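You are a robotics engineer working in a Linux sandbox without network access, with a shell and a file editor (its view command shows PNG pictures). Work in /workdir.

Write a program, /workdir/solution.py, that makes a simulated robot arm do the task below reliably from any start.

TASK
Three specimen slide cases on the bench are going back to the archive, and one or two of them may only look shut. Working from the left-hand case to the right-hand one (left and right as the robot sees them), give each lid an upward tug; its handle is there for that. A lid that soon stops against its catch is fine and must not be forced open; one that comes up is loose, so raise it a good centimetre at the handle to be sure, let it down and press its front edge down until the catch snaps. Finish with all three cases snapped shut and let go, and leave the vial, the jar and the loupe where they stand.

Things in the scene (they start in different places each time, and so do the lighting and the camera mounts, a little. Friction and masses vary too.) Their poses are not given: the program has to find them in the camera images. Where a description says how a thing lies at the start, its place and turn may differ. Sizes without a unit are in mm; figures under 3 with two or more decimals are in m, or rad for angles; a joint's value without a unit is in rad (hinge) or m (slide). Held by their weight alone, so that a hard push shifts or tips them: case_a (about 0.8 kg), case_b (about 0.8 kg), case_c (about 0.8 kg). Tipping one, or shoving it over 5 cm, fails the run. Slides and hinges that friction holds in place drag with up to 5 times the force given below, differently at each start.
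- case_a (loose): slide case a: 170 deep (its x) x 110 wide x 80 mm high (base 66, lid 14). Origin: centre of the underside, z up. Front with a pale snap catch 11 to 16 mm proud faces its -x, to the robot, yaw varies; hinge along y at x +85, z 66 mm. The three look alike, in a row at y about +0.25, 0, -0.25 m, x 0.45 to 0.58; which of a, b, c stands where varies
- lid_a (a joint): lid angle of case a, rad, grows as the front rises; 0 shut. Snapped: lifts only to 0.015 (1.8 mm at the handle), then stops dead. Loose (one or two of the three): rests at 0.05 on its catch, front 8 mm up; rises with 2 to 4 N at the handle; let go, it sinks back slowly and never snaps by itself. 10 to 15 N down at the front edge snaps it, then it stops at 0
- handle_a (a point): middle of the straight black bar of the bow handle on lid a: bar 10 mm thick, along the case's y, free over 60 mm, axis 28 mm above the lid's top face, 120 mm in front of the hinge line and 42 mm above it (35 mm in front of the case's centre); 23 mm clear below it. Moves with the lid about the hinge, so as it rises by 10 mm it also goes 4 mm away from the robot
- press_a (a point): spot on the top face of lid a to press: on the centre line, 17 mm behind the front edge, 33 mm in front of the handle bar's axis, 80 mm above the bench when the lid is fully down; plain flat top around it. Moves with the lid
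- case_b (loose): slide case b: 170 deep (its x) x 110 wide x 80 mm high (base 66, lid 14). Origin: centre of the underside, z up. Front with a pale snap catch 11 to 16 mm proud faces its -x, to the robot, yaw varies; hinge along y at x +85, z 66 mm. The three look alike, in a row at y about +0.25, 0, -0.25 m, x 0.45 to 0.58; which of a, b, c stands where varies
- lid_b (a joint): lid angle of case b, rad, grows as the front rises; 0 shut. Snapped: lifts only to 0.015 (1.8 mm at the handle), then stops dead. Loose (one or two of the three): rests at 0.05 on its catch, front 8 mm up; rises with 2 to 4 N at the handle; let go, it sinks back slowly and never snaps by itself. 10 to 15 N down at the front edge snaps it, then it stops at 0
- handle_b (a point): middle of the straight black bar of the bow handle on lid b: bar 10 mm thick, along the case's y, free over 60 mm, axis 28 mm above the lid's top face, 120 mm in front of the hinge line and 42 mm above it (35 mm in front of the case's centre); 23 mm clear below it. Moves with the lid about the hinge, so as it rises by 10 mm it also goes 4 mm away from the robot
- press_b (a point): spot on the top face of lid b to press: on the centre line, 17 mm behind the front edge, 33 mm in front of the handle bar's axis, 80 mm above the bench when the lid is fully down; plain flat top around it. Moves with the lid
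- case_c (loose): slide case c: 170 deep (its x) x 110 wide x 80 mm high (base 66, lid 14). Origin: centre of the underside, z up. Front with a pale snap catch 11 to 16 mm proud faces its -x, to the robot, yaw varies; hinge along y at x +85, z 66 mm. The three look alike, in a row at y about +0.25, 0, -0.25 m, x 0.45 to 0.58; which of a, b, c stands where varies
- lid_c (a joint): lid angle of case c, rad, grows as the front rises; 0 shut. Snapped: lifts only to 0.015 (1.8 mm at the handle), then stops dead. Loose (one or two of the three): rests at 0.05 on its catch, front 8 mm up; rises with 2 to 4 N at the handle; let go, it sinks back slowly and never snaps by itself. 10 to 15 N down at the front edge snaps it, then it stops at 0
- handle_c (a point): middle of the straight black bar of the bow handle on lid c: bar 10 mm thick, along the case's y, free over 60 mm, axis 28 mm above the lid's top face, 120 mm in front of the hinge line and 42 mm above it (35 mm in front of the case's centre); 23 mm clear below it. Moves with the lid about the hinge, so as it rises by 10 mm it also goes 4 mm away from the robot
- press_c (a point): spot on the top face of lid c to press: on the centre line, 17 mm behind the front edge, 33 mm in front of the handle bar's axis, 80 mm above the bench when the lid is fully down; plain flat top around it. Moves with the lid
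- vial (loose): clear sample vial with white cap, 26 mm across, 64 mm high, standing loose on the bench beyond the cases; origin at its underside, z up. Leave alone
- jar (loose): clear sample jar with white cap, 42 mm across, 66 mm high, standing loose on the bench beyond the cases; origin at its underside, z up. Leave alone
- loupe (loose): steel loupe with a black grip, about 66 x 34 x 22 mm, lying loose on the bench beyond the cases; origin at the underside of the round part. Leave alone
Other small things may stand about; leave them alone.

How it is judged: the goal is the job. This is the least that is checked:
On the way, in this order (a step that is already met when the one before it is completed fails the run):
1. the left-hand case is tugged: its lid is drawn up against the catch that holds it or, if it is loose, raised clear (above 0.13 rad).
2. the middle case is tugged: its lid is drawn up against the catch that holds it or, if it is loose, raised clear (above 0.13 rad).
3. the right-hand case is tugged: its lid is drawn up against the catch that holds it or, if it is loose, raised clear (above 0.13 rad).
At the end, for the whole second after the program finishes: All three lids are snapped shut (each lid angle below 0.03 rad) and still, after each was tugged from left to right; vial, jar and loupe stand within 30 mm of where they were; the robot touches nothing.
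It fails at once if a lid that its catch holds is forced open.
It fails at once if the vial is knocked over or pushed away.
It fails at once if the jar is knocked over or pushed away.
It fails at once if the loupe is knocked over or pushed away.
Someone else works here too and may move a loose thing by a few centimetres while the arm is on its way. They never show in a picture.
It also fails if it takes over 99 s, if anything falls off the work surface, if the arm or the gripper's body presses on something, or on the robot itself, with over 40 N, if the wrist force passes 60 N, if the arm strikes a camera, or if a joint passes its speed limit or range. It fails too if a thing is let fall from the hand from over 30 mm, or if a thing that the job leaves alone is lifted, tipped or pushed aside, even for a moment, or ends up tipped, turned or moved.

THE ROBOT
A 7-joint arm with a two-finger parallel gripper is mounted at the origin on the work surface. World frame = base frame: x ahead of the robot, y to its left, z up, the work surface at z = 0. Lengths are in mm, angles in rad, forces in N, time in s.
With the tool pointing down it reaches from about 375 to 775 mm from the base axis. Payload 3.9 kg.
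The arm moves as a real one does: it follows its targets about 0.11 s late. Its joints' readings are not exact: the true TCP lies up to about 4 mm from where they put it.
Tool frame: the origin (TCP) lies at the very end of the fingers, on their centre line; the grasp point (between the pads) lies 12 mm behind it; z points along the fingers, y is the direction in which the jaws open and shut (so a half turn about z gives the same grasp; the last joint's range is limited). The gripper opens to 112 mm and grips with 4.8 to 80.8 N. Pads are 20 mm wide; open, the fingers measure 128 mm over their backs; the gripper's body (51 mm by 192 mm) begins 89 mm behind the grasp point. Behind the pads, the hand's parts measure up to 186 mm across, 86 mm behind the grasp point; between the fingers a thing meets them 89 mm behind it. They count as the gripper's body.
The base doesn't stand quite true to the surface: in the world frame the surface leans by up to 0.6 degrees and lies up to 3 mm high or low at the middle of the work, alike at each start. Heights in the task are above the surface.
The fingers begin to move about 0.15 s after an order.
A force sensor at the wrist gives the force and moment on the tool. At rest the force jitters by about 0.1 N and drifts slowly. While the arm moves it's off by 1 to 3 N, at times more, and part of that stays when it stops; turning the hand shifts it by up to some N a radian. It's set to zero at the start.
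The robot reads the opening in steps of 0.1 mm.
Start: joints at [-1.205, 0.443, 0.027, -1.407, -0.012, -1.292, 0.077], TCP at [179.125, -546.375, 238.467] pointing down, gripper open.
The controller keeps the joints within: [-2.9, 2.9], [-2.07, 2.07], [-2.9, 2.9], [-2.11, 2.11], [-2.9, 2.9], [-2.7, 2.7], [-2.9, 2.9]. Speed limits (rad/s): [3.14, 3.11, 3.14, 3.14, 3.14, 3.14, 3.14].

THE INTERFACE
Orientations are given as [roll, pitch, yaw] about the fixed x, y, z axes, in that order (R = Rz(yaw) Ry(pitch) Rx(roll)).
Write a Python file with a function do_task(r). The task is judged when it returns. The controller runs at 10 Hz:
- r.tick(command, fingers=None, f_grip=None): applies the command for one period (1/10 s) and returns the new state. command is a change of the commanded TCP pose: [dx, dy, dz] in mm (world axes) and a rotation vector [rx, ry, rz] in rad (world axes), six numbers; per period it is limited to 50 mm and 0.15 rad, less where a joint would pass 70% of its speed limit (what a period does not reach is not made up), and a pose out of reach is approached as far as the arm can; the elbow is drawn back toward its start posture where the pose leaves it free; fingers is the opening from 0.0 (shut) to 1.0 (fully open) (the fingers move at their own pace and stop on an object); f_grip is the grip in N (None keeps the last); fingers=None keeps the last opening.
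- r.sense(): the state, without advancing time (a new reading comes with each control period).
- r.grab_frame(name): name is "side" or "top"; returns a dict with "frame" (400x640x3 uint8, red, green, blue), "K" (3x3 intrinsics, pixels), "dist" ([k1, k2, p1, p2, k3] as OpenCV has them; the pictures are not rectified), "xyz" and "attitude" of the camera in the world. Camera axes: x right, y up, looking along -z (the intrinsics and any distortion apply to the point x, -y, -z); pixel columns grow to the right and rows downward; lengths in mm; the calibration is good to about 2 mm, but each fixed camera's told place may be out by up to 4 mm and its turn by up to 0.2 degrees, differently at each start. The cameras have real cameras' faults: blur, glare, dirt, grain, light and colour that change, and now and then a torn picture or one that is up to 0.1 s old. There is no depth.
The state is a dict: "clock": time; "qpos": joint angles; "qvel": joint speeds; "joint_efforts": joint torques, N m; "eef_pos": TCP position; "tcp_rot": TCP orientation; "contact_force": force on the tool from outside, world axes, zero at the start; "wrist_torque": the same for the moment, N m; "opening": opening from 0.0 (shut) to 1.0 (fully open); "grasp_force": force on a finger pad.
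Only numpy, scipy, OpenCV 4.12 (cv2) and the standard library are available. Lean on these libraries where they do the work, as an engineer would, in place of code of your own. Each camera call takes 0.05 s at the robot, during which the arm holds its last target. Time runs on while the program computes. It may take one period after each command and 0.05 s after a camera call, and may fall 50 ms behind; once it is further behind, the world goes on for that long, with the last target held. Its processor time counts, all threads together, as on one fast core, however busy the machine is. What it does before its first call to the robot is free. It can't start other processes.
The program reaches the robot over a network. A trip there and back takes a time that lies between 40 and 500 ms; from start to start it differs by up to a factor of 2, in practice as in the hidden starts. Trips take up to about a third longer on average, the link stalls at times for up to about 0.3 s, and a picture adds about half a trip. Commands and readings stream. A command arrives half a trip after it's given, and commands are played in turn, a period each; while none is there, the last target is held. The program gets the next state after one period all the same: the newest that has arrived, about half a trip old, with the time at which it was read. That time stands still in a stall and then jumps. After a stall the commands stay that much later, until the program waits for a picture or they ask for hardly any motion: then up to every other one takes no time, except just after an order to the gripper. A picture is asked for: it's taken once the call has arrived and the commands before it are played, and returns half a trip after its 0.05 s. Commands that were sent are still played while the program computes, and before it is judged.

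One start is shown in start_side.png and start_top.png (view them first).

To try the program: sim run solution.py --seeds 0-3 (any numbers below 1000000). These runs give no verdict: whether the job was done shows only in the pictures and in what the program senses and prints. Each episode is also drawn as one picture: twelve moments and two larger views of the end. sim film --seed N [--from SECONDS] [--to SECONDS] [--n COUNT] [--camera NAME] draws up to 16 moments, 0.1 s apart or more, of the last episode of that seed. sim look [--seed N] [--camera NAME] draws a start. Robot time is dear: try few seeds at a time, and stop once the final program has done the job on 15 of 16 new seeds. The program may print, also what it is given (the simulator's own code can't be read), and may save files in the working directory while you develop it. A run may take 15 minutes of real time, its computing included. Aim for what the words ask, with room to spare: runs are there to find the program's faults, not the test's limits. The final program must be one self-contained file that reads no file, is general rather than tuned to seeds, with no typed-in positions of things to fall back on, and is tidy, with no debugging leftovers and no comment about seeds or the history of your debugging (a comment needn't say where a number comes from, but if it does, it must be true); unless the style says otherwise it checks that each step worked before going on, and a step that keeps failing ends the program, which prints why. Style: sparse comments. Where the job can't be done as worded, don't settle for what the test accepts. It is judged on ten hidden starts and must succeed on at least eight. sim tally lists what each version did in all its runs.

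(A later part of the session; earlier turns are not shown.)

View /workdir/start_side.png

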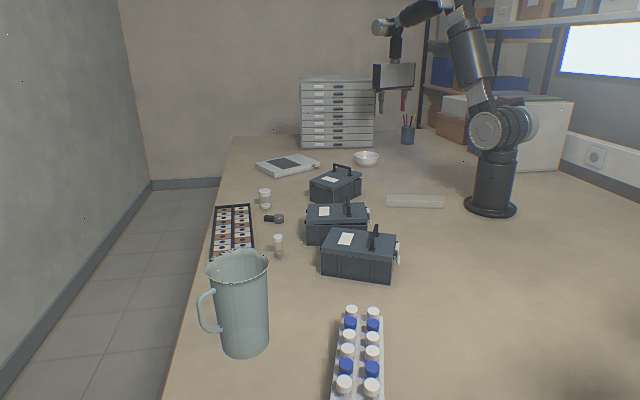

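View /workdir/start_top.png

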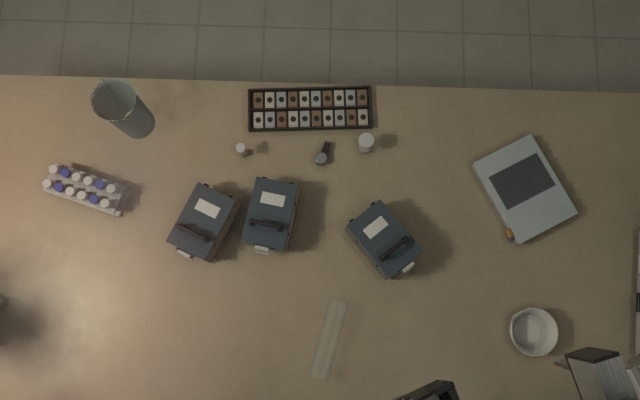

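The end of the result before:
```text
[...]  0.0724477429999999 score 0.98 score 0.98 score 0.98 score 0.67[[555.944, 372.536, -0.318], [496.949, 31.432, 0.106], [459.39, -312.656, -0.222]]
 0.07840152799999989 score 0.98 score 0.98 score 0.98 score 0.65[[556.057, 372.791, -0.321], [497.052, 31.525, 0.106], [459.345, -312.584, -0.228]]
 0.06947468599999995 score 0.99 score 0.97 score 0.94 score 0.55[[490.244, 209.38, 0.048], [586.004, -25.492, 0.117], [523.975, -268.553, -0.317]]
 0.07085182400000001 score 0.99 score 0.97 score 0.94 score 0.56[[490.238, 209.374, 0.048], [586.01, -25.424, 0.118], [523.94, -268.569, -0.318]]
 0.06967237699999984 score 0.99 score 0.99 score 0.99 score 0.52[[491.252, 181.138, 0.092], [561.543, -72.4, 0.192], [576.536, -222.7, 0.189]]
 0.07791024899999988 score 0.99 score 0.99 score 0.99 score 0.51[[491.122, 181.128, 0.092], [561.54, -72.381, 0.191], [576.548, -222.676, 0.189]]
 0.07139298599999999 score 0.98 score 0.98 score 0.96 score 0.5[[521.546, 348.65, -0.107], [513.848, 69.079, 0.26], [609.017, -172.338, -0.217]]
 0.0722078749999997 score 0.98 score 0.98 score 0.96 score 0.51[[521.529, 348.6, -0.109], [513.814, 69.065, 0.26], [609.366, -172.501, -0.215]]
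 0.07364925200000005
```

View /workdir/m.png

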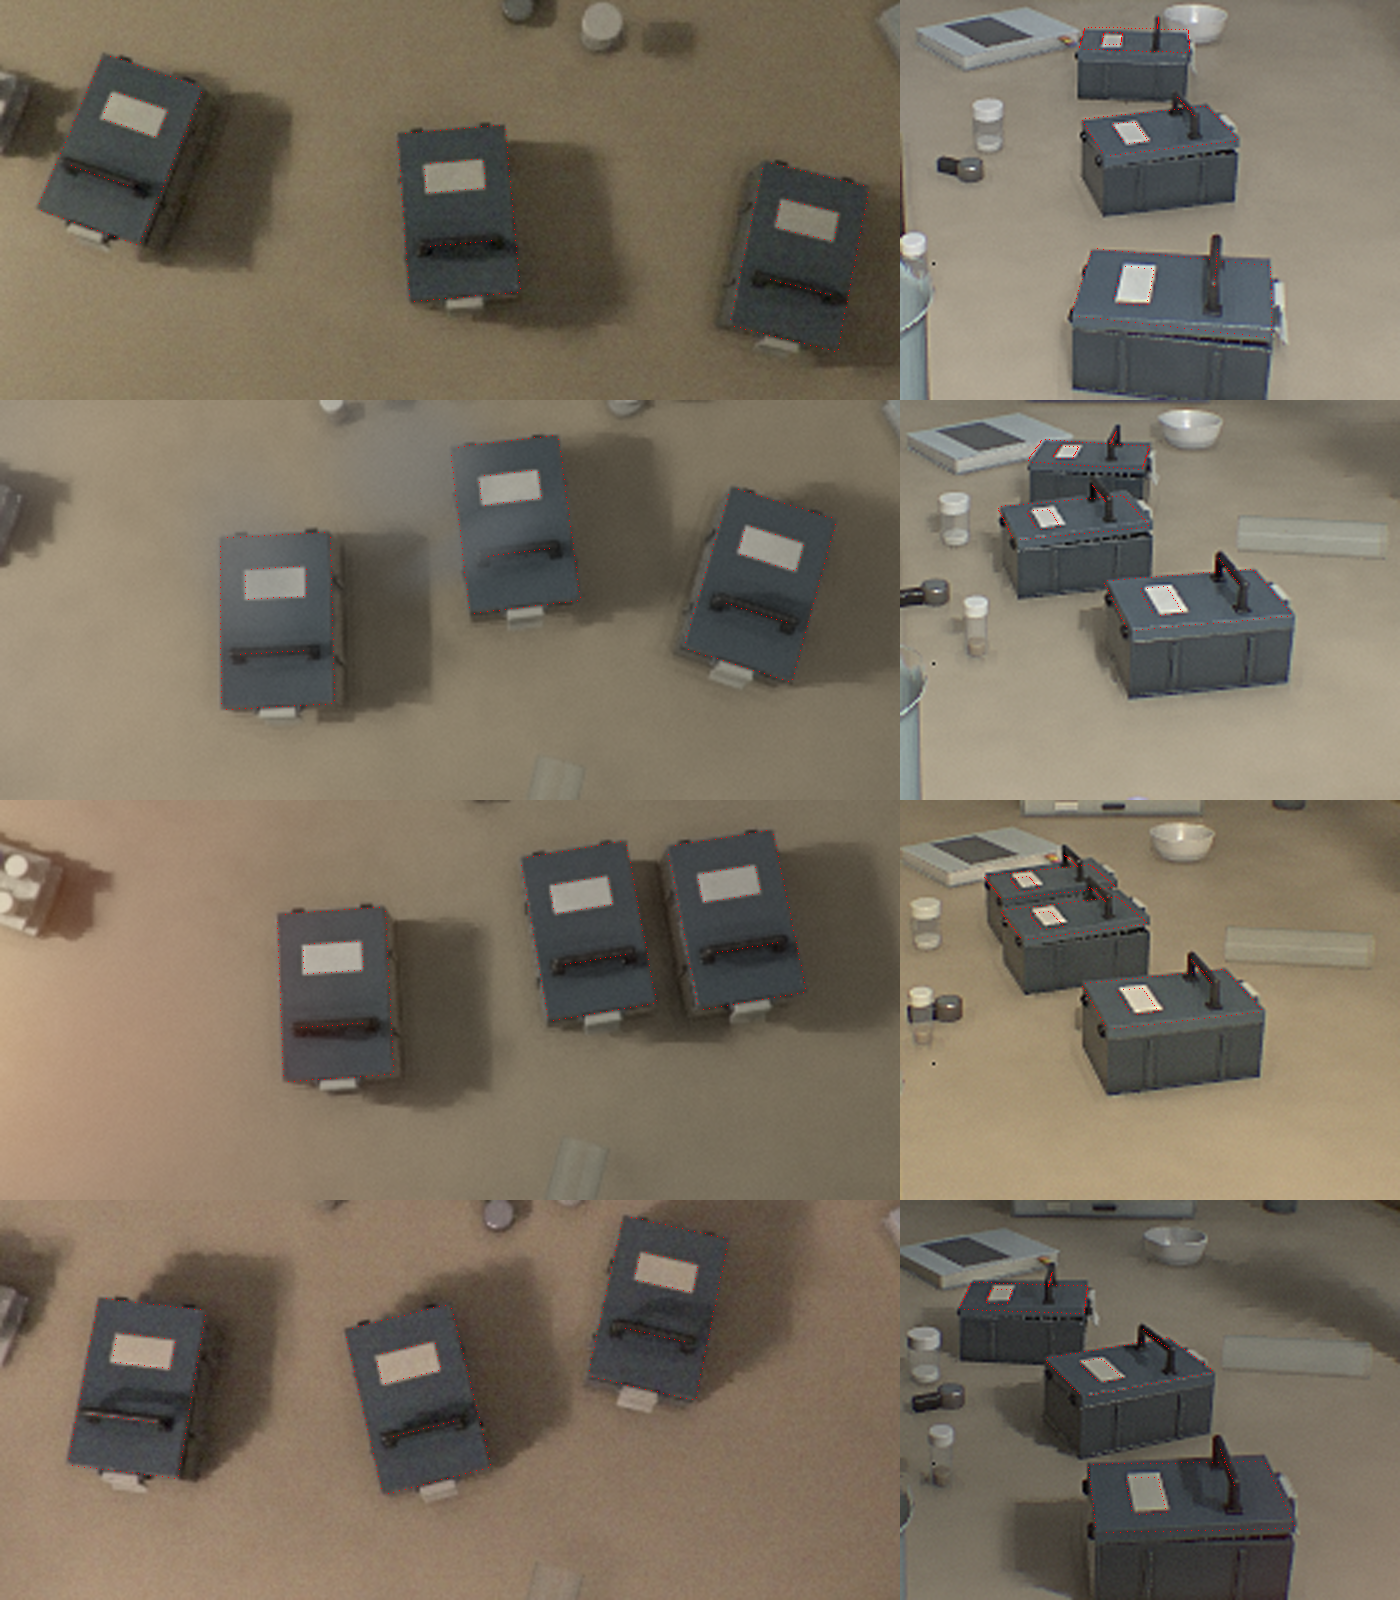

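```bash
cd /workdir; sed -i "/print(' score'/d" vis.py; cat vis.py > exp.py; cat >> exp.py <<'E'
import pickle
class Arm:
    def __init__(s,r):
        s.r=r;s.s=r.sense();s.p=np.array(s.s['eef_pos']);s.R=Rotation.from_euler('xyz',s.s['tcp_rot']);s.log=[];s.tag=''
    def tick(s,d=np.zeros(3),w=np.zeros(3),**k):
        s.p=s.p+d;s.R=Rotation.from_rotvec(w)*s.R
        s.s=s.r.tick([*d,*w],**k);s.log.append((s.tag,s.p.copy(),s.s))
    def wait(s,n,**k):
        for i in range(n):s.tick(**(k if i==0 else {}))
    def move(s,p,yaw=None,v=30,**k):
        d=p-s.p;w=np.zeros(3) if yaw is None else (Rotation.from_euler('xyz',[np.pi,0,yaw])*s.R.inv()).as_rotvec()
        n=int(max(np.linalg.norm(d)/v,np.linalg.norm(w)/.08))+3
        for f in np.diff((1-np.cos(np.linspace(0,np.pi,n+1)))/2):s.tick(d*f,w*f,**k)
def do_task(r):
    a=Arm(r);F=[r.grab_frame('top'),r.grab_frame('side')];P=find_cases(F[0]);print(P)
    a.tag='go';a.move(np.array([450,-250,220.]),-np.pi/2,fingers=.4)
    for i,q in enumerate(P[:2]):
        a.tag='go';a.move(on_case(q,-35,0,150),q[2]-np.pi/2,fingers=.4);a.wait(4)
        F+=[r.grab_frame('top'),r.grab_frame('side')];print(find_cases(F[-2]))
        a.tag='down';a.move(on_case(q,-35,0,98),v=6);a.wait(8)
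        a.tag='close';a.wait(15,fingers=0,f_grip=15)
        a.tag='tug';f0=a.s['contact_force'][2]
        for k in range(20 if i==0 else 45):
            a.tick(UP*.3+(on_case(q,.12,0,0)-on_case(q,0,0,0)))
            if f0-a.s['contact_force'][2]>8:break
        a.tag='hold';a.wait(8);F.append(r.grab_frame('side'))
        a.tag='lower';a.move(on_case(q,-35,0,98),v=1.2);a.wait(4)
        a.tag='open';a.wait(8,fingers=.4)
        a.tag='go';a.move(on_case(q,-35,0,135),v=10);a.move(on_case(q,-68,0,135),v=10,fingers=0);a.move(on_case(q,-68,0,97),v=8);a.wait(6)
        a.tag='press';f0=a.s['contact_force'][2]
        for k in range(50):
            a.tick(-UP*.5)
            if a.s['contact_force'][2]-f0>18:break
        a.tag='hold';a.wait(6)
        a.tag='go';a.move(on_case(q,-68,0,150),v=10)
    pickle.dump((a.log,F,P),open('d/exp.pkl','wb'))
E
sim run exp.py --seeds 0; cat > t3.py <<'E'
import pickle,numpy as np,cv2
np.set_printoptions(precision=1,suppress=True,floatmode='fixed')
L,F,P=pickle.load(open('d/exp.pkl','rb'))
for i,(t,p,s) in enumerate(L):
    if t!='go' or i%4==0:print(t,'%.2f'%s['clock'],p[[0,2]],s['eef_pos'][[0,2]],s['contact_force'],'%.1f %.1f'%(s['opening']*112,s['grasp_force']))
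cv2.imwrite('m.png',np.vstack([np.hstack([f['frame'][...,::-1] for f in F[k:k+3]]) for k in (2,5)]))
E
python3 t3.py
```

View /workdir/m.png

```text
seed 0: ran (43.73 s)
  peaks (forces smoothed over 0.04 s; joint_speed as a share of its limit): {'wrist_N': 33.5, 'joint_speed': 0.35}
  printed:
    [array([4.90244279e+02, 2.09379978e+02, 4.82370726e-02]), array([ 5.86003626e+02, -2.54924482e+01,  1.16517384e-01]), array([ 5.23974815e+02, -2.68553303e+02, -3.16804245e-01])]
    [array([ 5.86350450e+02, -2.51462546e+01,  1.13570603e-01]), array([ 5.24100498e+02, -2.68270535e+02, -3.20411623e-01])]
    [array([4.97437821e+02, 2.10061341e+02, 5.66966197e-02]), array([ 5.23882104e+02, -2.68305695e+02, -3.15677061e-01])]
seed 0 drawn, picture: /workdir/pics/film_8_0.png
1 run
go 0.64 [181.7 237.7] [179.1 237.8] [-0.1  0.0  0.0] 112.1 0.0
go 1.04 [239.3 233.9] [193.2 235.5] [-0.0 -0.0  0.4] 93.4 0.0
go 1.42 [341.0 227.2] [263.9 231.9] [ 0.1 -0.4 -1.2] 47.8 0.0
go 1.82 [427.2 221.5] [358.4 226.1] [ 0.8 -0.5 -0.8] 44.8 0.0
go 2.23 [450.0 219.5] [434.6 223.0] [2.7 0.3 0.2] 44.8 0.0
go 2.63 [450.9 207.5] [452.4 217.7] [ 2.7 -2.0 -0.1] 44.8 0.0
go 3.02 [452.6 185.0] [450.9 202.4] [ 1.4 -3.5  1.4] 44.8 0.0
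go 3.45 [454.3 162.5] [454.2 179.9] [ 1.6 -0.7  1.4] 44.8 0.0
go 3.85 [455.2 150.5] [452.6 159.1] [ 2.9 -0.3  0.2] 44.8 0.0
go 4.24 [455.3 150.0] [453.8 150.8] [2.0 0.0 0.1] 44.8 0.0
down 5.08 [455.3 148.9] [455.3 150.6] [ 1.9 -0.7 -0.1] 44.8 0.0
down 5.16 [455.3 145.9] [455.3 150.6] [ 1.8 -0.7 -0.2] 44.8 0.0
down 5.26 [455.3 141.0] [455.3 150.4] [ 2.0 -0.8  0.1] 44.8 0.0
down 5.34 [455.3 134.8] [455.6 149.5] [ 1.9 -0.7  0.1] 44.8 0.0
down 5.47 [455.3 127.7] [457.2 146.3] [ 1.8 -0.7  0.3] 44.8 0.0
down 5.58 [455.3 120.3] [458.1 142.0] [ 2.0 -0.5  0.8] 44.8 0.0
down 5.67 [455.3 113.2] [457.0 135.0] [ 2.4 -0.6  0.6] 44.8 0.0
down 5.78 [455.3 107.0] [456.2 127.3] [ 2.0 -1.1  0.3] 44.8 0.0
down 5.88 [455.3 102.1] [455.8 119.1] [ 2.1 -1.2  0.7] 44.8 0.0
down 5.97 [455.3  99.1] [455.5 113.2] [ 2.7 -0.7  0.7] 44.8 0.0
down 6.07 [455.3  98.0] [455.4 107.1] [ 1.9 -0.2  0.2] 44.8 0.0
down 6.18 [455.3  98.0] [455.3 101.8] [ 1.9 -0.6  0.3] 44.8 0.0
down 6.27 [455.3  98.0] [455.2  99.7] [ 1.7 -0.9 -0.3] 44.8 0.0
down 6.35 [455.3  98.0] [455.2  98.8] [ 2.1 -0.5  0.1] 44.8 0.0
down 6.47 [455.3  98.0] [454.8  98.3] [ 1.9 -0.6  0.1] 44.8 0.0
down 6.58 [455.3  98.0] [454.2  98.1] [ 1.9 -0.6  0.1] 44.8 0.0
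down 6.67 [455.3  98.0] [453.6  97.7] [ 2.1 -0.5  0.2] 44.8 0.0
down 6.78 [455.3  98.0] [453.4  97.6] [ 1.7 -0.6 -0.1] 44.8 0.0
down 6.86 [455.3  98.0] [454.1  97.9] [ 2.0 -0.5  0.2] 44.8 0.0
close 6.97 [455.3  98.0] [454.8  98.3] [ 1.9 -0.4  0.1] 44.8 0.0
close 7.08 [455.3  98.0] [455.1  98.4] [ 2.0 -0.5  0.0] 44.8 0.0
close 7.18 [455.3  98.0] [455.3  98.5] [ 1.8 -0.4  0.1] 44.8 0.0
close 7.28 [455.3  98.0] [455.4  98.6] [ 1.9 -0.4 -0.1] 42.0 0.0
close 7.37 [455.3  98.0] [455.5  98.6] [ 1.9 -0.4 -0.0] 32.3 0.0
close 7.47 [455.3  98.0] [455.4  98.5] [ 0.8 -0.2  1.1] 19.0 0.8
close 7.58 [455.3  98.0] [455.5  98.6] [ 2.6 -0.3 -2.2] 9.5 15.0
close 7.62 [455.3  98.0] [455.5  98.5] [ 1.7 -0.4 -0.4] 9.5 15.0
close 7.78 [455.3  98.0] [455.5  98.5] [ 1.2 -0.5 -0.5] 9.5 15.0
close 7.87 [455.3  98.0] [455.5  98.5] [ 0.9 -0.6 -0.3] 9.5 15.0
close 7.97 [455.3  98.0] [455.6  98.5] [ 0.9 -0.6 -0.6] 9.5 15.0
close 8.08 [455.3  98.0] [455.6  98.6] [ 1.0 -0.6 -0.8] 9.5 15.0
close 8.18 [455.3  98.0] [455.7  98.5] [ 1.1 -0.6 -1.1] 9.5 15.0
close 8.26 [455.3  98.0] [455.7  98.6] [ 2.0 -0.4 -1.9] 9.5 15.0
close 8.38 [455.3  98.0] [455.7  98.6] [ 2.2 -0.1 -2.0] 9.5 15.0
tug 8.47 [455.4  98.3] [455.7  98.6] [ 2.4 -0.1 -2.0] 9.5 15.0
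tug 8.52 [455.5  98.6] [455.7  98.7] [ 2.5 -0.1 -2.2] 9.5 15.0
tug 8.68 [455.6  98.9] [455.6  98.7] [ 2.8 -0.1 -2.3] 9.5 15.0
tug 8.74 [455.8  99.2] [455.6  98.9] [ 2.9 -0.1 -2.2] 9.5 15.0
tug 8.88 [455.9  99.5] [455.6  99.2] [ 2.8 -0.2 -2.6] 9.5 15.0
tug 8.95 [456.0  99.8] [455.7  99.4] [ 2.6 -0.1 -2.4] 9.5 15.0
tug 9.07 [456.1 100.1] [455.8  99.8] [ 2.7 -0.3 -2.5] 9.5 15.0
tug 9.18 [456.2 100.4] [455.9 100.1] [ 2.7 -0.2 -2.5] 9.5 15.0
tug 9.27 [456.4 100.7] [456.0 100.4] [ 2.9 -0.2 -3.9] 9.5 15.0
tug 9.38 [456.5 101.0] [455.7 100.4] [ 2.4 -0.4 -5.7] 9.5 15.0
tug 9.45 [456.6 101.3] [455.6 100.5] [ 2.2 -0.5 -6.4] 9.5 15.0
tug 9.55 [456.7 101.6] [455.9 100.8] [ 2.4 -0.6 -6.5] 9.5 15.0
tug 9.68 [456.8 101.9] [456.3 101.4] [ 2.3 -0.8 -6.4] 9.5 15.0
tug 9.78 [457.0 102.2] [456.4 101.7] [ 2.2 -0.7 -6.7] 9.5 15.0
tug 9.86 [457.1 102.5] [456.6 102.0] [ 2.0 -0.8 -6.8] 9.5 15.0
tug 9.97 [457.2 102.8] [456.7 102.4] [ 1.9 -0.8 -7.0] 9.5 15.0
tug 10.08 [457.3 103.1] [456.9 102.7] [ 2.2 -0.6 -6.9] 9.5 15.0
tug 10.17 [457.4 103.4] [457.0 103.0] [ 2.0 -0.5 -7.0] 9.5 15.0
tug 10.25 [457.6 103.7] [457.1 103.3] [ 1.9 -0.7 -7.0] 9.5 15.0
tug 10.38 [457.7 104.0] [457.4 103.7] [ 2.2 -0.7 -7.0] 9.5 15.0
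hold 10.46 [457.7 104.0] [457.5 104.0] [ 2.2 -0.7 -7.0] 9.5 15.0
hold 10.58 [457.7 104.0] [457.6 104.3] [ 2.2 -0.7 -7.0] 9.5 15.0
hold 10.63 [457.7 104.0] [457.6 104.5] [ 2.3 -0.8 -6.9] 9.5 15.0
hold 10.77 [457.7 104.0] [457.7 104.7] [ 2.1 -0.6 -7.0] 9.5 15.0
hold 10.88 [457.7 104.0] [457.8 104.8] [ 2.2 -0.7 -6.9] 9.5 15.0
hold 10.97 [457.7 104.0] [457.8 104.9] [ 2.2 -0.8 -6.9] 9.5 15.0
hold 11.07 [457.7 104.0] [457.8 104.9] [ 1.9 -0.6 -6.6] 9.5 15.0
hold 11.15 [457.7 104.0] [457.7 104.5] [ 1.6 -0.6 -6.7] 9.5 15.0
lower 11.63 [457.6 103.8] [457.8 104.6] [ 2.0 -0.7 -6.8] 9.5 15.0
lower 11.71 [457.3 103.1] [457.8 104.6] [ 2.1 -0.6 -6.8] 9.5 15.0
lower 11.82 [456.9 102.1] [457.8 104.6] [ 2.1 -0.7 -6.8] 9.5 15.0
lower 11.92 [456.5 101.0] [457.7 104.6] [ 2.4 -0.7 -6.9] 9.5 15.0
lower 12.03 [456.0  99.9] [457.4 104.2] [ 1.7 -1.0 -6.5] 9.5 15.0
lower 12.13 [455.6  98.9] [457.4 103.6] [ 1.5 -0.9 -6.2] 9.5 15.0
lower 12.22 [455.4  98.2] [458.0 102.9] [ 2.1 -0.6 -5.8] 9.5 15.0
lower 12.32 [455.3  98.0] [456.9 101.3] [ 1.4 -0.2 -5.4] 9.5 15.0
lower 12.43 [455.3  98.0] [456.3 100.2] [ 0.8 -0.1 -0.7] 9.5 15.0
lower 12.53 [455.3  98.0] [456.1  99.7] [ 1.3  0.2 -0.3] 9.5 15.0
lower 12.61 [455.3  98.0] [456.0  99.3] [ 1.6  0.2 -0.5] 9.5 15.0
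lower 12.72 [455.3  98.0] [455.9  99.0] [ 2.0  0.3 -0.8] 9.5 15.0
open 12.84 [455.3  98.0] [455.8  98.9] [ 2.4  0.6 -0.6] 9.5 15.0
open 12.93 [455.3  98.0] [455.8  98.8] [ 2.5  0.4 -0.7] 9.5 15.0
open 13.01 [455.3  98.0] [455.7  98.8] [ 2.7  0.3 -0.6] 9.5 15.0
open 13.13 [455.3  98.0] [455.6  98.7] [ 2.3 -0.5  0.3] 12.2 0.0
open 13.23 [455.3  98.0] [455.7  98.7] [ 2.2 -0.5  0.1] 23.0 0.0
open 13.33 [455.3  98.0] [455.6  98.6] [ 2.0 -0.6  0.1] 35.3 0.0
open 13.43 [455.3  98.0] [455.4  98.6] [ 1.8 -0.5  0.3] 43.5 0.0
open 13.54 [455.3  98.0] [455.4  98.5] [ 1.9 -0.5  0.2] 44.7 0.0
go 13.64 [455.3 100.5] [455.3  98.5] [ 1.9 -0.6  0.1] 44.8 0.0
go 14.03 [455.3 132.5] [451.9 102.9] [ 1.3 -0.4 -0.8] 44.8 0.0
go 14.43 [438.8 135.0] [454.8 135.3] [ 1.7 -1.0 -0.5] 44.8 0.0
go 14.83 [422.3 133.1] [430.6 136.2] [ 1.3 -0.5 -0.3] 6.6 0.0
go 15.23 [422.3 104.2] [423.9 131.7] [ 2.3 -0.5  0.6] 0.4 0.0
go 15.63 [422.3  97.0] [422.3  99.8] [ 2.4 -0.7 -0.3] 0.4 0.0
go 16.03 [422.3  97.0] [422.2  97.5] [ 2.2 -0.4  0.1] 0.4 0.0
press 16.13 [422.3  96.5] [422.2  97.6] [ 2.1 -0.4  0.1] 0.4 0.0
press 16.23 [422.3  96.0] [422.2  97.6] [ 2.1 -0.4  0.0] 0.4 0.0
press 16.33 [422.3  95.5] [422.1  97.6] [ 2.1 -0.4  0.1] 0.4 0.0
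press 16.40 [422.3  95.0] [422.2  97.6] [ 1.6 -0.7  0.5] 0.4 0.0
press 16.53 [422.3  94.5] [422.5  96.8] [ 2.0 -0.4  0.2] 0.4 0.0
press 16.64 [422.3  94.0] [422.6  96.3] [ 2.1 -0.3  0.1] 0.4 0.0
press 16.70 [422.3  93.5] [422.7  96.1] [ 2.0 -0.3 -0.0] 0.4 0.0
press 16.82 [422.3  93.0] [422.8  95.6] [ 2.2 -0.4  0.1] 0.4 0.0
press 16.93 [422.3  92.5] [422.4  94.8] [ 2.3 -0.6  0.0] 0.4 0.0
press 17.02 [422.3  92.0] [422.4  94.3] [ 2.0 -0.7  0.3] 0.4 0.0
press 17.12 [422.3  91.5] [422.4  93.8] [ 2.1 -0.5  0.4] 0.4 0.0
press 17.22 [422.3  91.0] [422.4  93.3] [ 2.1 -0.6  0.0] 0.4 0.0
press 17.32 [422.3  90.5] [422.4  92.8] [ 1.9 -0.6  0.0] 0.4 0.0
press 17.43 [422.3  90.0] [422.4  92.3] [ 2.0 -0.7 -0.1] 0.4 0.0
press 17.51 [422.3  89.5] [422.4  91.9] [ 2.0 -0.9 -0.1] 0.4 0.0
press 17.64 [422.3  89.0] [422.4  91.2] [ 2.1 -0.7 -0.2] 0.4 0.0
press 17.73 [422.3  88.5] [422.4  90.7] [ 1.8 -0.6 -0.2] 0.4 0.0
press 17.82 [422.3  88.0] [422.4  90.3] [ 1.8 -0.7  0.0] 0.4 0.0
press 17.88 [422.3  87.5] [422.4  90.0] [ 1.9 -0.5 -0.1] 0.4 0.0
press 18.03 [422.3  87.0] [422.3  89.2] [ 1.9 -0.6  0.1] 0.4 0.0
press 18.13 [422.3  86.5] [422.4  88.7] [ 1.9 -0.6  0.1] 0.4 0.0
press 18.23 [422.3  86.0] [422.4  88.2] [ 1.9 -0.9 -0.0] 0.4 0.0
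press 18.34 [422.3  85.5] [422.4  87.7] [ 2.0 -0.8  0.1] 0.4 0.0
press 18.38 [422.3  85.0] [422.4  87.5] [ 2.1 -0.6  0.3] 0.4 0.0
press 18.53 [422.3  84.5] [422.4  86.7] [ 2.0 -0.7  0.3] 0.4 0.0
press 18.62 [422.3  84.0] [422.4  86.3] [ 1.9 -0.6  0.2] 0.4 0.0
press 18.73 [422.3  83.5] [422.4  85.8] [ 1.9 -0.6  0.1] 0.4 0.0
press 18.82 [422.3  83.0] [422.4  85.3] [ 2.0 -0.4  0.1] 0.4 0.0
press 18.94 [422.3  82.5] [422.4  84.7] [ 2.2 -0.7  0.2] 0.4 0.0
press 19.03 [422.3  82.0] [422.3  84.2] [ 2.0 -0.8  0.0] 0.4 0.0
press 19.14 [422.3  81.5] [422.4  83.7] [ 2.0 -0.8  0.1] 0.4 0.0
press 19.23 [422.3  81.0] [422.4  83.2] [ 1.9 -0.5  0.2] 0.4 0.0
press 19.32 [422.3  80.5] [422.4  82.8] [ 2.0 -0.7 -0.0] 0.4 0.0
press 19.43 [422.3  80.0] [422.4  82.3] [ 2.0 -0.6 -0.1] 0.4 0.0
press 19.53 [422.3  79.5] [422.4  81.8] [ 2.0 -0.6  0.0] 0.4 0.0
press 19.62 [422.3  79.0] [422.4  81.3] [ 2.2 -0.4  0.1] 0.4 0.0
press 19.74 [422.3  78.5] [422.4  80.9] [ 1.0 -0.4  6.9] 0.4 3.3
press 19.82 [422.3  78.0] [422.4  80.8] [ 0.0 -0.6  9.7] 0.4 4.8
press 19.94 [422.3  77.5] [422.4  80.7] [-1.1 -0.6 15.4] 0.4 7.6
press 20.01 [422.3  77.0] [422.4  80.7] [-2.3 -0.9 18.7] 0.5 9.3
hold 20.14 [422.3  77.0] [422.4  80.6] [-3.7 -1.1 25.2] 0.5 12.5
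hold 20.23 [422.3  77.0] [422.4  80.5] [-4.8 -1.2 29.6] 0.5 14.7
hold 20.32 [422.3  77.0] [422.8  80.5] [-4.6 -1.3 32.9] 0.5 16.4
hold 20.44 [422.3  77.0] [422.9  80.5] [-4.8 -1.3 32.9] 0.5 16.3
hold 20.53 [422.3  77.0] [422.9  80.5] [-4.6 -1.3 32.4] 0.5 16.1
hold 20.61 [422.3  77.0] [423.0  80.5] [-4.7 -1.3 32.2] 0.5 16.0
go 20.82 [422.3  84.0] [423.0  80.5] [-4.6 -1.2 31.4] 0.5 15.6
go 21.20 [422.3 124.8] [419.6  82.5] [ 1.7 -1.0 -0.4] 0.4 0.0
go 21.59 [422.3 150.0] [421.9 128.4] [ 1.8 -0.2  0.0] 0.4 0.0
go 22.02 [460.0 150.0] [422.9 150.8] [ 1.2  1.1 -0.1] 0.7 0.0
go 22.44 [529.0 150.0] [474.5 155.3] [ 3.2 -2.9  0.0] 43.8 0.0
go 22.82 [551.2 150.0] [528.5 155.8] [ 2.7 -0.3 -0.4] 44.8 0.0
down 23.92 [551.2 148.9] [551.8 151.1] [ 1.4 -0.5  0.0] 44.8 0.0
down 24.02 [551.2 145.9] [551.8 151.1] [ 1.4 -0.3  0.0] 44.8 0.0
down 24.06 [551.2 141.0] [551.8 151.1] [ 1.4 -0.4 -0.0] 44.8 0.0
down 24.06 [551.2 134.8] [551.8 151.1] [ 1.4 -0.4 -0.0] 44.8 0.0
down 24.32 [551.2 127.7] [550.9 147.3] [ 1.4 -0.5 -0.0] 44.8 0.0
down 24.42 [551.2 120.3] [550.9 146.5] [ 1.5 -0.5  0.4] 44.8 0.0
down 24.50 [551.2 113.2] [551.4 145.2] [ 1.4 -0.9  0.5] 44.8 0.0
down 24.63 [551.2 107.0] [551.4 138.1] [ 1.5 -0.0  0.2] 44.8 0.0
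down 24.71 [551.2 102.1] [551.2 132.9] [ 0.9 -0.5  0.1] 44.8 0.0
down 24.82 [551.2  99.1] [551.2 124.2] [ 1.3 -0.2 -0.7] 44.8 0.0
down 24.91 [551.2  98.0] [551.2 118.2] [ 1.2  0.1 -0.1] 44.8 0.0
down 24.99 [551.2  98.0] [551.1 112.4] [ 1.1 -1.0 -0.1] 44.8 0.0
down 25.11 [551.2  98.0] [551.1 105.7] [ 1.5 -0.3 -0.5] 44.8 0.0
down 25.23 [551.2  98.0] [551.1 100.9] [ 1.8 -0.8 -0.1] 44.8 0.0
down 25.31 [551.2  98.0] [551.1  99.2] [ 1.4 -0.4  0.1] 44.8 0.0
down 25.43 [551.2  98.0] [551.2  98.5] [ 1.5 -0.3 -0.2] 44.8 0.0
down 25.52 [551.2  98.0] [551.2  98.3] [ 1.6 -0.3  0.0] 44.8 0.0
down 25.59 [551.2  98.0] [551.2  98.3] [ 1.6 -0.4  0.2] 44.8 0.0
down 25.68 [551.2  98.0] [551.1  98.1] [ 1.4 -0.3  0.2] 44.8 0.0
close 25.78 [551.2  98.0] [551.1  97.9] [ 1.6 -0.2  0.2] 44.8 0.0
close 25.78 [551.2  98.0] [551.1  97.9] [ 1.6 -0.2  0.2] 44.8 0.0
close 26.01 [551.2  98.0] [550.9  97.6] [ 1.4 -0.4  0.3] 44.8 0.0
close 26.12 [551.2  98.0] [550.9  97.4] [ 1.6 -0.4  0.3] 44.8 0.0
close 26.22 [551.2  98.0] [550.9  97.3] [ 1.4 -0.3  0.2] 44.8 0.0
close 26.31 [551.2  98.0] [550.8  97.2] [ 1.5 -0.5  0.1] 38.8 0.0
close 26.40 [551.2  98.0] [550.8  97.1] [ 1.5 -0.5  0.3] 28.2 0.0
close 26.53 [551.2  98.0] [550.5  97.0] [ 1.0 -0.2  0.1] 11.8 0.0
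close 26.63 [551.2  98.0] [550.9  97.5] [ 1.1 -0.5 -2.2] 9.5 15.0
close 26.68 [551.2  98.0] [551.1  97.8] [ 0.6 -0.5 -1.9] 9.5 15.0
close 26.80 [551.2  98.0] [551.3  98.3] [ 0.4 -0.8 -2.0] 9.5 15.0
close 26.92 [551.2  98.0] [551.4  98.4] [ 2.3 -0.8 -2.8] 9.5 15.0
close 26.92 [551.2  98.0] [551.4  98.4] [ 2.3 -0.8 -2.8] 9.5 15.0
close 27.09 [551.2  98.0] [551.4  98.6] [ 2.5 -0.8 -2.9] 9.5 15.0
close 27.21 [551.2  98.0] [551.4  98.6] [ 2.2 -0.7 -2.9] 9.5 15.0
tug 27.32 [551.4  98.3] [551.4  98.6] [ 2.5 -0.6 -2.8] 9.5 15.0
tug 27.41 [551.5  98.6] [551.4  98.6] [ 2.3 -0.7 -2.7] 9.5 15.0
tug 27.51 [551.6  98.9] [551.4  98.6] [ 2.5 -0.4 -2.8] 9.5 15.0
tug 27.62 [551.7  99.2] [551.3  98.6] [ 2.4 -0.6 -2.8] 9.5 15.0
tug 27.72 [551.8  99.5] [551.4  98.7] [ 1.5 -0.4 -2.7] 9.5 15.0
tug 27.82 [552.0  99.8] [551.5  98.9] [ 0.5 -0.4 -2.2] 9.5 15.0
tug 27.92 [552.1 100.1] [551.5  99.0] [ 0.7 -0.5 -2.3] 9.5 15.0
tug 27.99 [552.2 100.4] [551.7  99.1] [ 0.5 -0.3 -2.3] 9.5 15.0
tug 28.12 [552.3 100.7] [551.6  99.3] [ 2.5 -0.3 -3.1] 9.5 15.0
tug 28.23 [552.4 101.0] [551.0  99.4] [ 2.1 -0.4 -3.2] 9.5 15.0
tug 28.29 [552.6 101.3] [550.7  99.5] [ 2.2 -0.3 -3.0] 9.5 15.0
tug 28.39 [552.7 101.6] [550.7  99.9] [ 1.6 -0.3 -2.9] 9.5 15.0
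tug 28.42 [552.8 101.9] [550.8 100.0] [ 1.0 -0.3 -2.5] 9.5 15.0
tug 28.42 [552.9 102.2] [550.8 100.0] [ 1.0 -0.3 -2.5] 9.5 15.0
tug 28.73 [553.0 102.5] [552.0 101.6] [ 0.7 -0.2 -2.9] 9.5 15.0
tug 28.77 [553.1 102.8] [552.2 101.8] [ 0.6 -0.2 -3.0] 9.5 15.0
tug 28.91 [553.3 103.1] [552.5 102.2] [ 0.7 -0.3 -3.1] 9.5 15.0
tug 29.02 [553.4 103.4] [552.8 102.6] [ 0.8 -0.1 -2.7] 9.5 15.0
tug 29.10 [553.5 103.7] [552.9 102.9] [ 0.8 -0.3 -2.9] 9.5 15.0
tug 29.22 [553.6 104.0] [553.1 103.2] [ 0.8 -0.6 -3.2] 9.5 15.0
tug 29.32 [553.7 104.3] [553.2 103.6] [ 0.9 -0.6 -3.0] 9.5 15.0
tug 29.43 [553.9 104.6] [553.4 103.9] [ 0.7 -0.5 -2.8] 9.5 15.0
tug 29.53 [554.0 104.9] [553.5 104.2] [ 0.7 -0.3 -3.3] 9.5 15.0
tug 29.63 [554.1 105.2] [553.7 104.5] [ 0.8 -0.5 -3.5] 9.5 15.0
tug 29.71 [554.2 105.5] [553.8 104.7] [ 1.1 -0.5 -3.5] 9.5 15.0
tug 29.81 [554.3 105.8] [553.9 105.0] [ 0.9 -0.2 -3.0] 9.5 15.0
tug 29.93 [554.5 106.1] [554.1 105.4] [ 1.2 -0.3 -3.4] 9.5 15.0
tug 30.02 [554.6 106.4] [554.2 105.7] [ 1.3 -0.5 -3.5] 9.5 15.0
tug 30.10 [554.7 106.7] [554.3 105.9] [ 1.4 -0.6 -3.3] 9.5 15.0
tug 30.15 [554.8 107.0] [554.4 106.1] [ 1.5 -0.6 -3.5] 9.5 15.0
tug 30.15 [554.9 107.3] [554.4 106.1] [ 1.5 -0.6 -3.5] 9.5 15.0
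tug 30.41 [555.1 107.6] [554.8 106.9] [ 2.3 -0.6 -3.7] 9.5 15.0
tug 30.52 [555.2 107.9] [554.9 107.2] [ 2.3 -0.6 -3.7] 9.5 15.0
tug 30.61 [555.3 108.2] [554.9 107.4] [ 2.3 -0.5 -3.9] 9.5 15.0
tug 30.71 [555.4 108.5] [555.0 107.7] [ 2.2 -0.3 -3.9] 9.5 15.0
tug 30.82 [555.5 108.8] [555.1 108.1] [ 2.3 -0.3 -3.5] 9.5 15.0
tug 30.92 [555.7 109.1] [555.2 108.4] [ 2.4 -0.3 -3.7] 9.5 15.0
tug 31.01 [555.8 109.4] [555.3 108.7] [ 2.3 -0.2 -3.8] 9.5 15.0
tug 31.12 [555.9 109.7] [555.4 109.0] [ 2.2 -0.3 -3.8] 9.5 15.0
tug 31.22 [556.0 110.0] [555.4 109.2] [ 2.4 -0.2 -3.8] 9.5 15.0
tug 31.32 [556.1 110.3] [555.6 109.6] [ 2.3 -0.1 -3.6] 9.5 15.0
tug 31.41 [556.2 110.6] [555.8 109.9] [ 2.3 -0.1 -3.6] 9.5 15.0
tug 31.51 [556.4 110.9] [555.9 110.1] [ 2.2 -0.0 -3.7] 9.5 15.0
tug 31.61 [556.5 111.2] [556.0 110.4] [ 2.2 -0.1 -3.8] 9.5 15.0
tug 31.70 [556.6 111.5] [556.1 110.7] [ 2.1 -0.0 -3.5] 9.5 15.0
hold 31.81 [556.6 111.5] [556.2 111.1] [ 2.2 -0.0 -3.5] 9.5 15.0
hold 31.82 [556.6 111.5] [556.2 111.1] [ 2.4 -0.0 -3.6] 9.5 15.0
hold 32.02 [556.6 111.5] [556.4 111.6] [ 2.3 -0.1 -3.8] 9.5 15.0
hold 32.08 [556.6 111.5] [556.5 111.8] [ 2.3 -0.1 -3.8] 9.5 15.0
hold 32.23 [556.6 111.5] [556.7 112.2] [ 2.1 -0.1 -3.5] 9.5 15.0
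hold 32.33 [556.6 111.5] [556.7 112.2] [ 2.0 -0.2 -3.4] 9.5 15.0
hold 32.40 [556.6 111.5] [556.7 112.2] [ 1.9 -0.1 -3.4] 9.5 15.0
hold 32.53 [556.6 111.5] [556.7 112.2] [ 1.8 -0.2 -3.4] 9.5 15.0
lower 32.93 [556.5 111.4] [556.7 112.2] [ 1.4 -0.3 -3.0] 9.5 15.0
lower 33.00 [556.4 110.9] [556.7 112.2] [ 1.3 -0.2 -2.9] 9.5 15.0
lower 33.12 [556.1 110.2] [556.7 112.2] [ 1.2 -0.2 -3.0] 9.5 15.0
lower 33.20 [555.7 109.3] [556.7 112.2] [ 1.2 -0.4 -3.0] 9.5 15.0
lower 33.32 [555.3 108.1] [556.7 112.2] [ 1.2 -0.5 -2.8] 9.5 15.0
lower 33.43 [554.8 106.8] [556.7 112.2] [ 0.8 -0.4 -2.5] 9.5 15.0
lower 33.54 [554.2 105.5] [556.7 111.4] [ 0.5 -0.7 -1.3] 9.5 15.0
lower 33.61 [553.6 104.0] [556.3 110.6] [ 0.8 -1.1 -1.2] 9.5 15.0
lower 33.73 [553.1 102.7] [555.6 109.1] [ 0.6 -0.9 -1.0] 9.5 15.0
lower 33.83 [552.6 101.4] [555.0 108.0] [ 1.0 -1.1 -0.6] 9.5 15.0
lower 33.92 [552.1 100.2] [554.6 107.0] [ 0.7 -1.2 -0.0] 9.5 15.0
lower 34.03 [551.8  99.3] [554.1 105.7] [ 0.2 -1.2  0.6] 9.5 15.0
lower 34.11 [551.5  98.6] [553.6 104.2] [ 0.2 -0.8  0.9] 9.5 15.0
lower 34.23 [551.3  98.1] [552.7 101.7] [ 0.2 -1.1  0.7] 9.5 15.0
lower 34.32 [551.2  98.0] [552.3 100.4] [ 0.3 -1.2  0.3] 9.5 15.0
lower 34.39 [551.2  98.0] [552.0  99.7] [ 0.2 -1.4  0.5] 9.5 15.0
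lower 34.39 [551.2  98.0] [552.0  99.7] [ 0.2 -1.4  0.5] 9.5 15.0
lower 34.62 [551.2  98.0] [551.7  98.6] [0.9 0.4 0.3] 9.5 15.0
lower 34.74 [551.2  98.0] [551.8  98.6] [1.7 0.9 0.2] 9.5 15.0
open 34.83 [551.2  98.0] [551.7  98.6] [ 2.0  0.8 -0.3] 9.5 15.0
open 34.91 [551.2  98.0] [551.7  98.6] [ 1.9  0.7 -0.9] 9.5 15.0
open 35.02 [551.2  98.0] [551.7  98.7] [ 2.0  0.6 -1.0] 9.5 15.0
open 35.12 [551.2  98.0] [551.6  98.7] [ 1.8 -0.5  0.1] 10.8 0.0
open 35.24 [551.2  98.0] [551.6  98.7] [ 1.7 -0.4  0.3] 24.0 0.0
open 35.33 [551.2  98.0] [551.6  98.7] [ 1.6 -0.3  0.2] 34.3 0.0
open 35.40 [551.2  98.0] [551.6  98.7] [ 1.6 -0.4  0.1] 42.2 0.0
open 35.51 [551.2  98.0] [551.6  98.7] [ 1.6 -0.3  0.1] 44.6 0.0
go 35.80 [551.2 116.5] [551.6  98.7] [ 1.6 -0.4  0.1] 44.8 0.0
go 36.24 [549.0 135.0] [550.1 124.9] [ 1.0 -0.6 -0.1] 44.8 0.0
go 36.63 [520.7 135.0] [543.3 136.4] [ 1.9  0.0 -0.2] 31.3 0.0
go 37.03 [518.5 120.2] [518.9 136.1] [ 1.5 -0.7  0.0] 0.4 0.0
go 37.42 [518.5  97.0] [519.1 114.9] [ 1.9 -0.4 -0.2] 0.4 0.0
go 37.83 [518.5  97.0] [518.5  97.5] [ 1.4 -0.4  0.2] 0.4 0.0
press 38.12 [518.5  96.5] [518.4  97.5] [ 1.4 -0.6  0.4] 0.4 0.0
press 38.23 [518.5  96.0] [518.4  97.5] [ 1.4 -0.5  0.3] 0.4 0.0
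press 38.34 [518.5  95.5] [518.4  97.5] [ 1.5 -0.5  0.3] 0.4 0.0
press 38.42 [518.5  95.0] [518.7  97.5] [ 1.5 -0.6  0.5] 0.4 0.0
press 38.51 [518.5  94.5] [519.0  97.4] [ 1.4 -0.6  0.3] 0.4 0.0
press 38.63 [518.5  94.0] [518.7  96.4] [ 1.2 -0.3 -0.1] 0.4 0.0
press 38.72 [518.5  93.5] [518.5  95.7] [ 1.5 -0.2  0.0] 0.4 0.0
press 38.81 [518.5  93.0] [518.5  95.2] [ 1.5 -0.3  0.0] 0.4 0.0
press 38.92 [518.5  92.5] [518.5  94.6] [ 1.6 -0.4  0.1] 0.4 0.0
press 39.03 [518.5  92.0] [518.5  94.1] [ 1.6 -0.3 -0.1] 0.4 0.0
press 39.12 [518.5  91.5] [518.5  93.7] [ 1.4 -0.1  0.1] 0.4 0.0
press 39.19 [518.5  91.0] [518.5  93.3] [ 1.4 -0.0 -0.1] 0.4 0.0
press 39.33 [518.5  90.5] [518.5  92.7] [ 1.4 -0.1 -0.0] 0.4 0.0
press 39.43 [518.5  90.0] [518.5  92.1] [ 1.5 -0.3  0.2] 0.4 0.0
press 39.51 [518.5  89.5] [518.5  91.7] [ 1.4 -0.2  0.0] 0.4 0.0
press 39.59 [518.5  89.0] [518.5  91.3] [ 1.6 -0.2  0.2] 0.4 0.0
press 39.73 [518.5  88.5] [518.5  90.6] [ 1.6 -0.3  0.3] 0.4 0.0
press 39.83 [518.5  88.0] [518.5  90.1] [ 1.6 -0.2  0.2] 0.4 0.0
press 39.94 [518.5  87.5] [518.5  89.6] [ 1.7 -0.1  0.1] 0.4 0.0
press 40.00 [518.5  87.0] [518.5  89.3] [1.6 0.0 0.1] 0.4 0.0
press 40.12 [518.5  86.5] [518.5  88.7] [0.8 0.2 3.7] 0.4 1.9
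press 40.23 [518.5  86.0] [518.5  88.7] [-0.3  0.5  7.6] 0.5 3.7
press 40.33 [518.5  85.5] [518.5  88.5] [-1.2  0.8 11.0] 0.5 5.4
press 40.42 [518.5  85.0] [518.6  88.5] [-2.3  1.3 14.8] 0.5 7.2
press 40.53 [518.5  84.5] [518.5  88.1] [-2.0  1.3 15.6] 0.5 7.7
press 40.63 [518.5  84.0] [518.5  87.9] [-3.0  1.5 18.2] 0.5 8.6
press 40.71 [518.5  83.5] [518.7  87.7] [-3.0  1.9 22.2] 0.5 10.9
hold 40.83 [518.5  83.5] [518.7  87.4] [-3.1  0.5 21.5] 0.5 10.5
hold 40.92 [518.5  83.5] [518.7  87.2] [-4.2  1.0 27.4] 0.5 13.5
hold 41.03 [518.5  83.5] [518.9  86.9] [-3.7  1.7 25.2] 0.5 12.5
hold 41.13 [518.5  83.5] [518.8  85.0] [ 1.2 -0.9  1.8] 0.4 0.8
hold 41.22 [518.5  83.5] [518.5  84.2] [ 1.4 -0.5  0.0] 0.4 0.0
hold 41.33 [518.5  83.5] [518.4  83.9] [ 1.6 -0.3  0.1] 0.4 0.0
go 41.44 [518.5  85.5] [518.4  83.8] [ 1.7 -0.2  0.1] 0.4 0.0
go 41.84 [518.5 122.5] [514.6  87.3] [ 0.5 -0.8 -1.1] 0.4 0.0
go 42.24 [518.5 150.0] [518.5 134.7] [ 2.5 -0.3  0.9] 0.4 0.0
```

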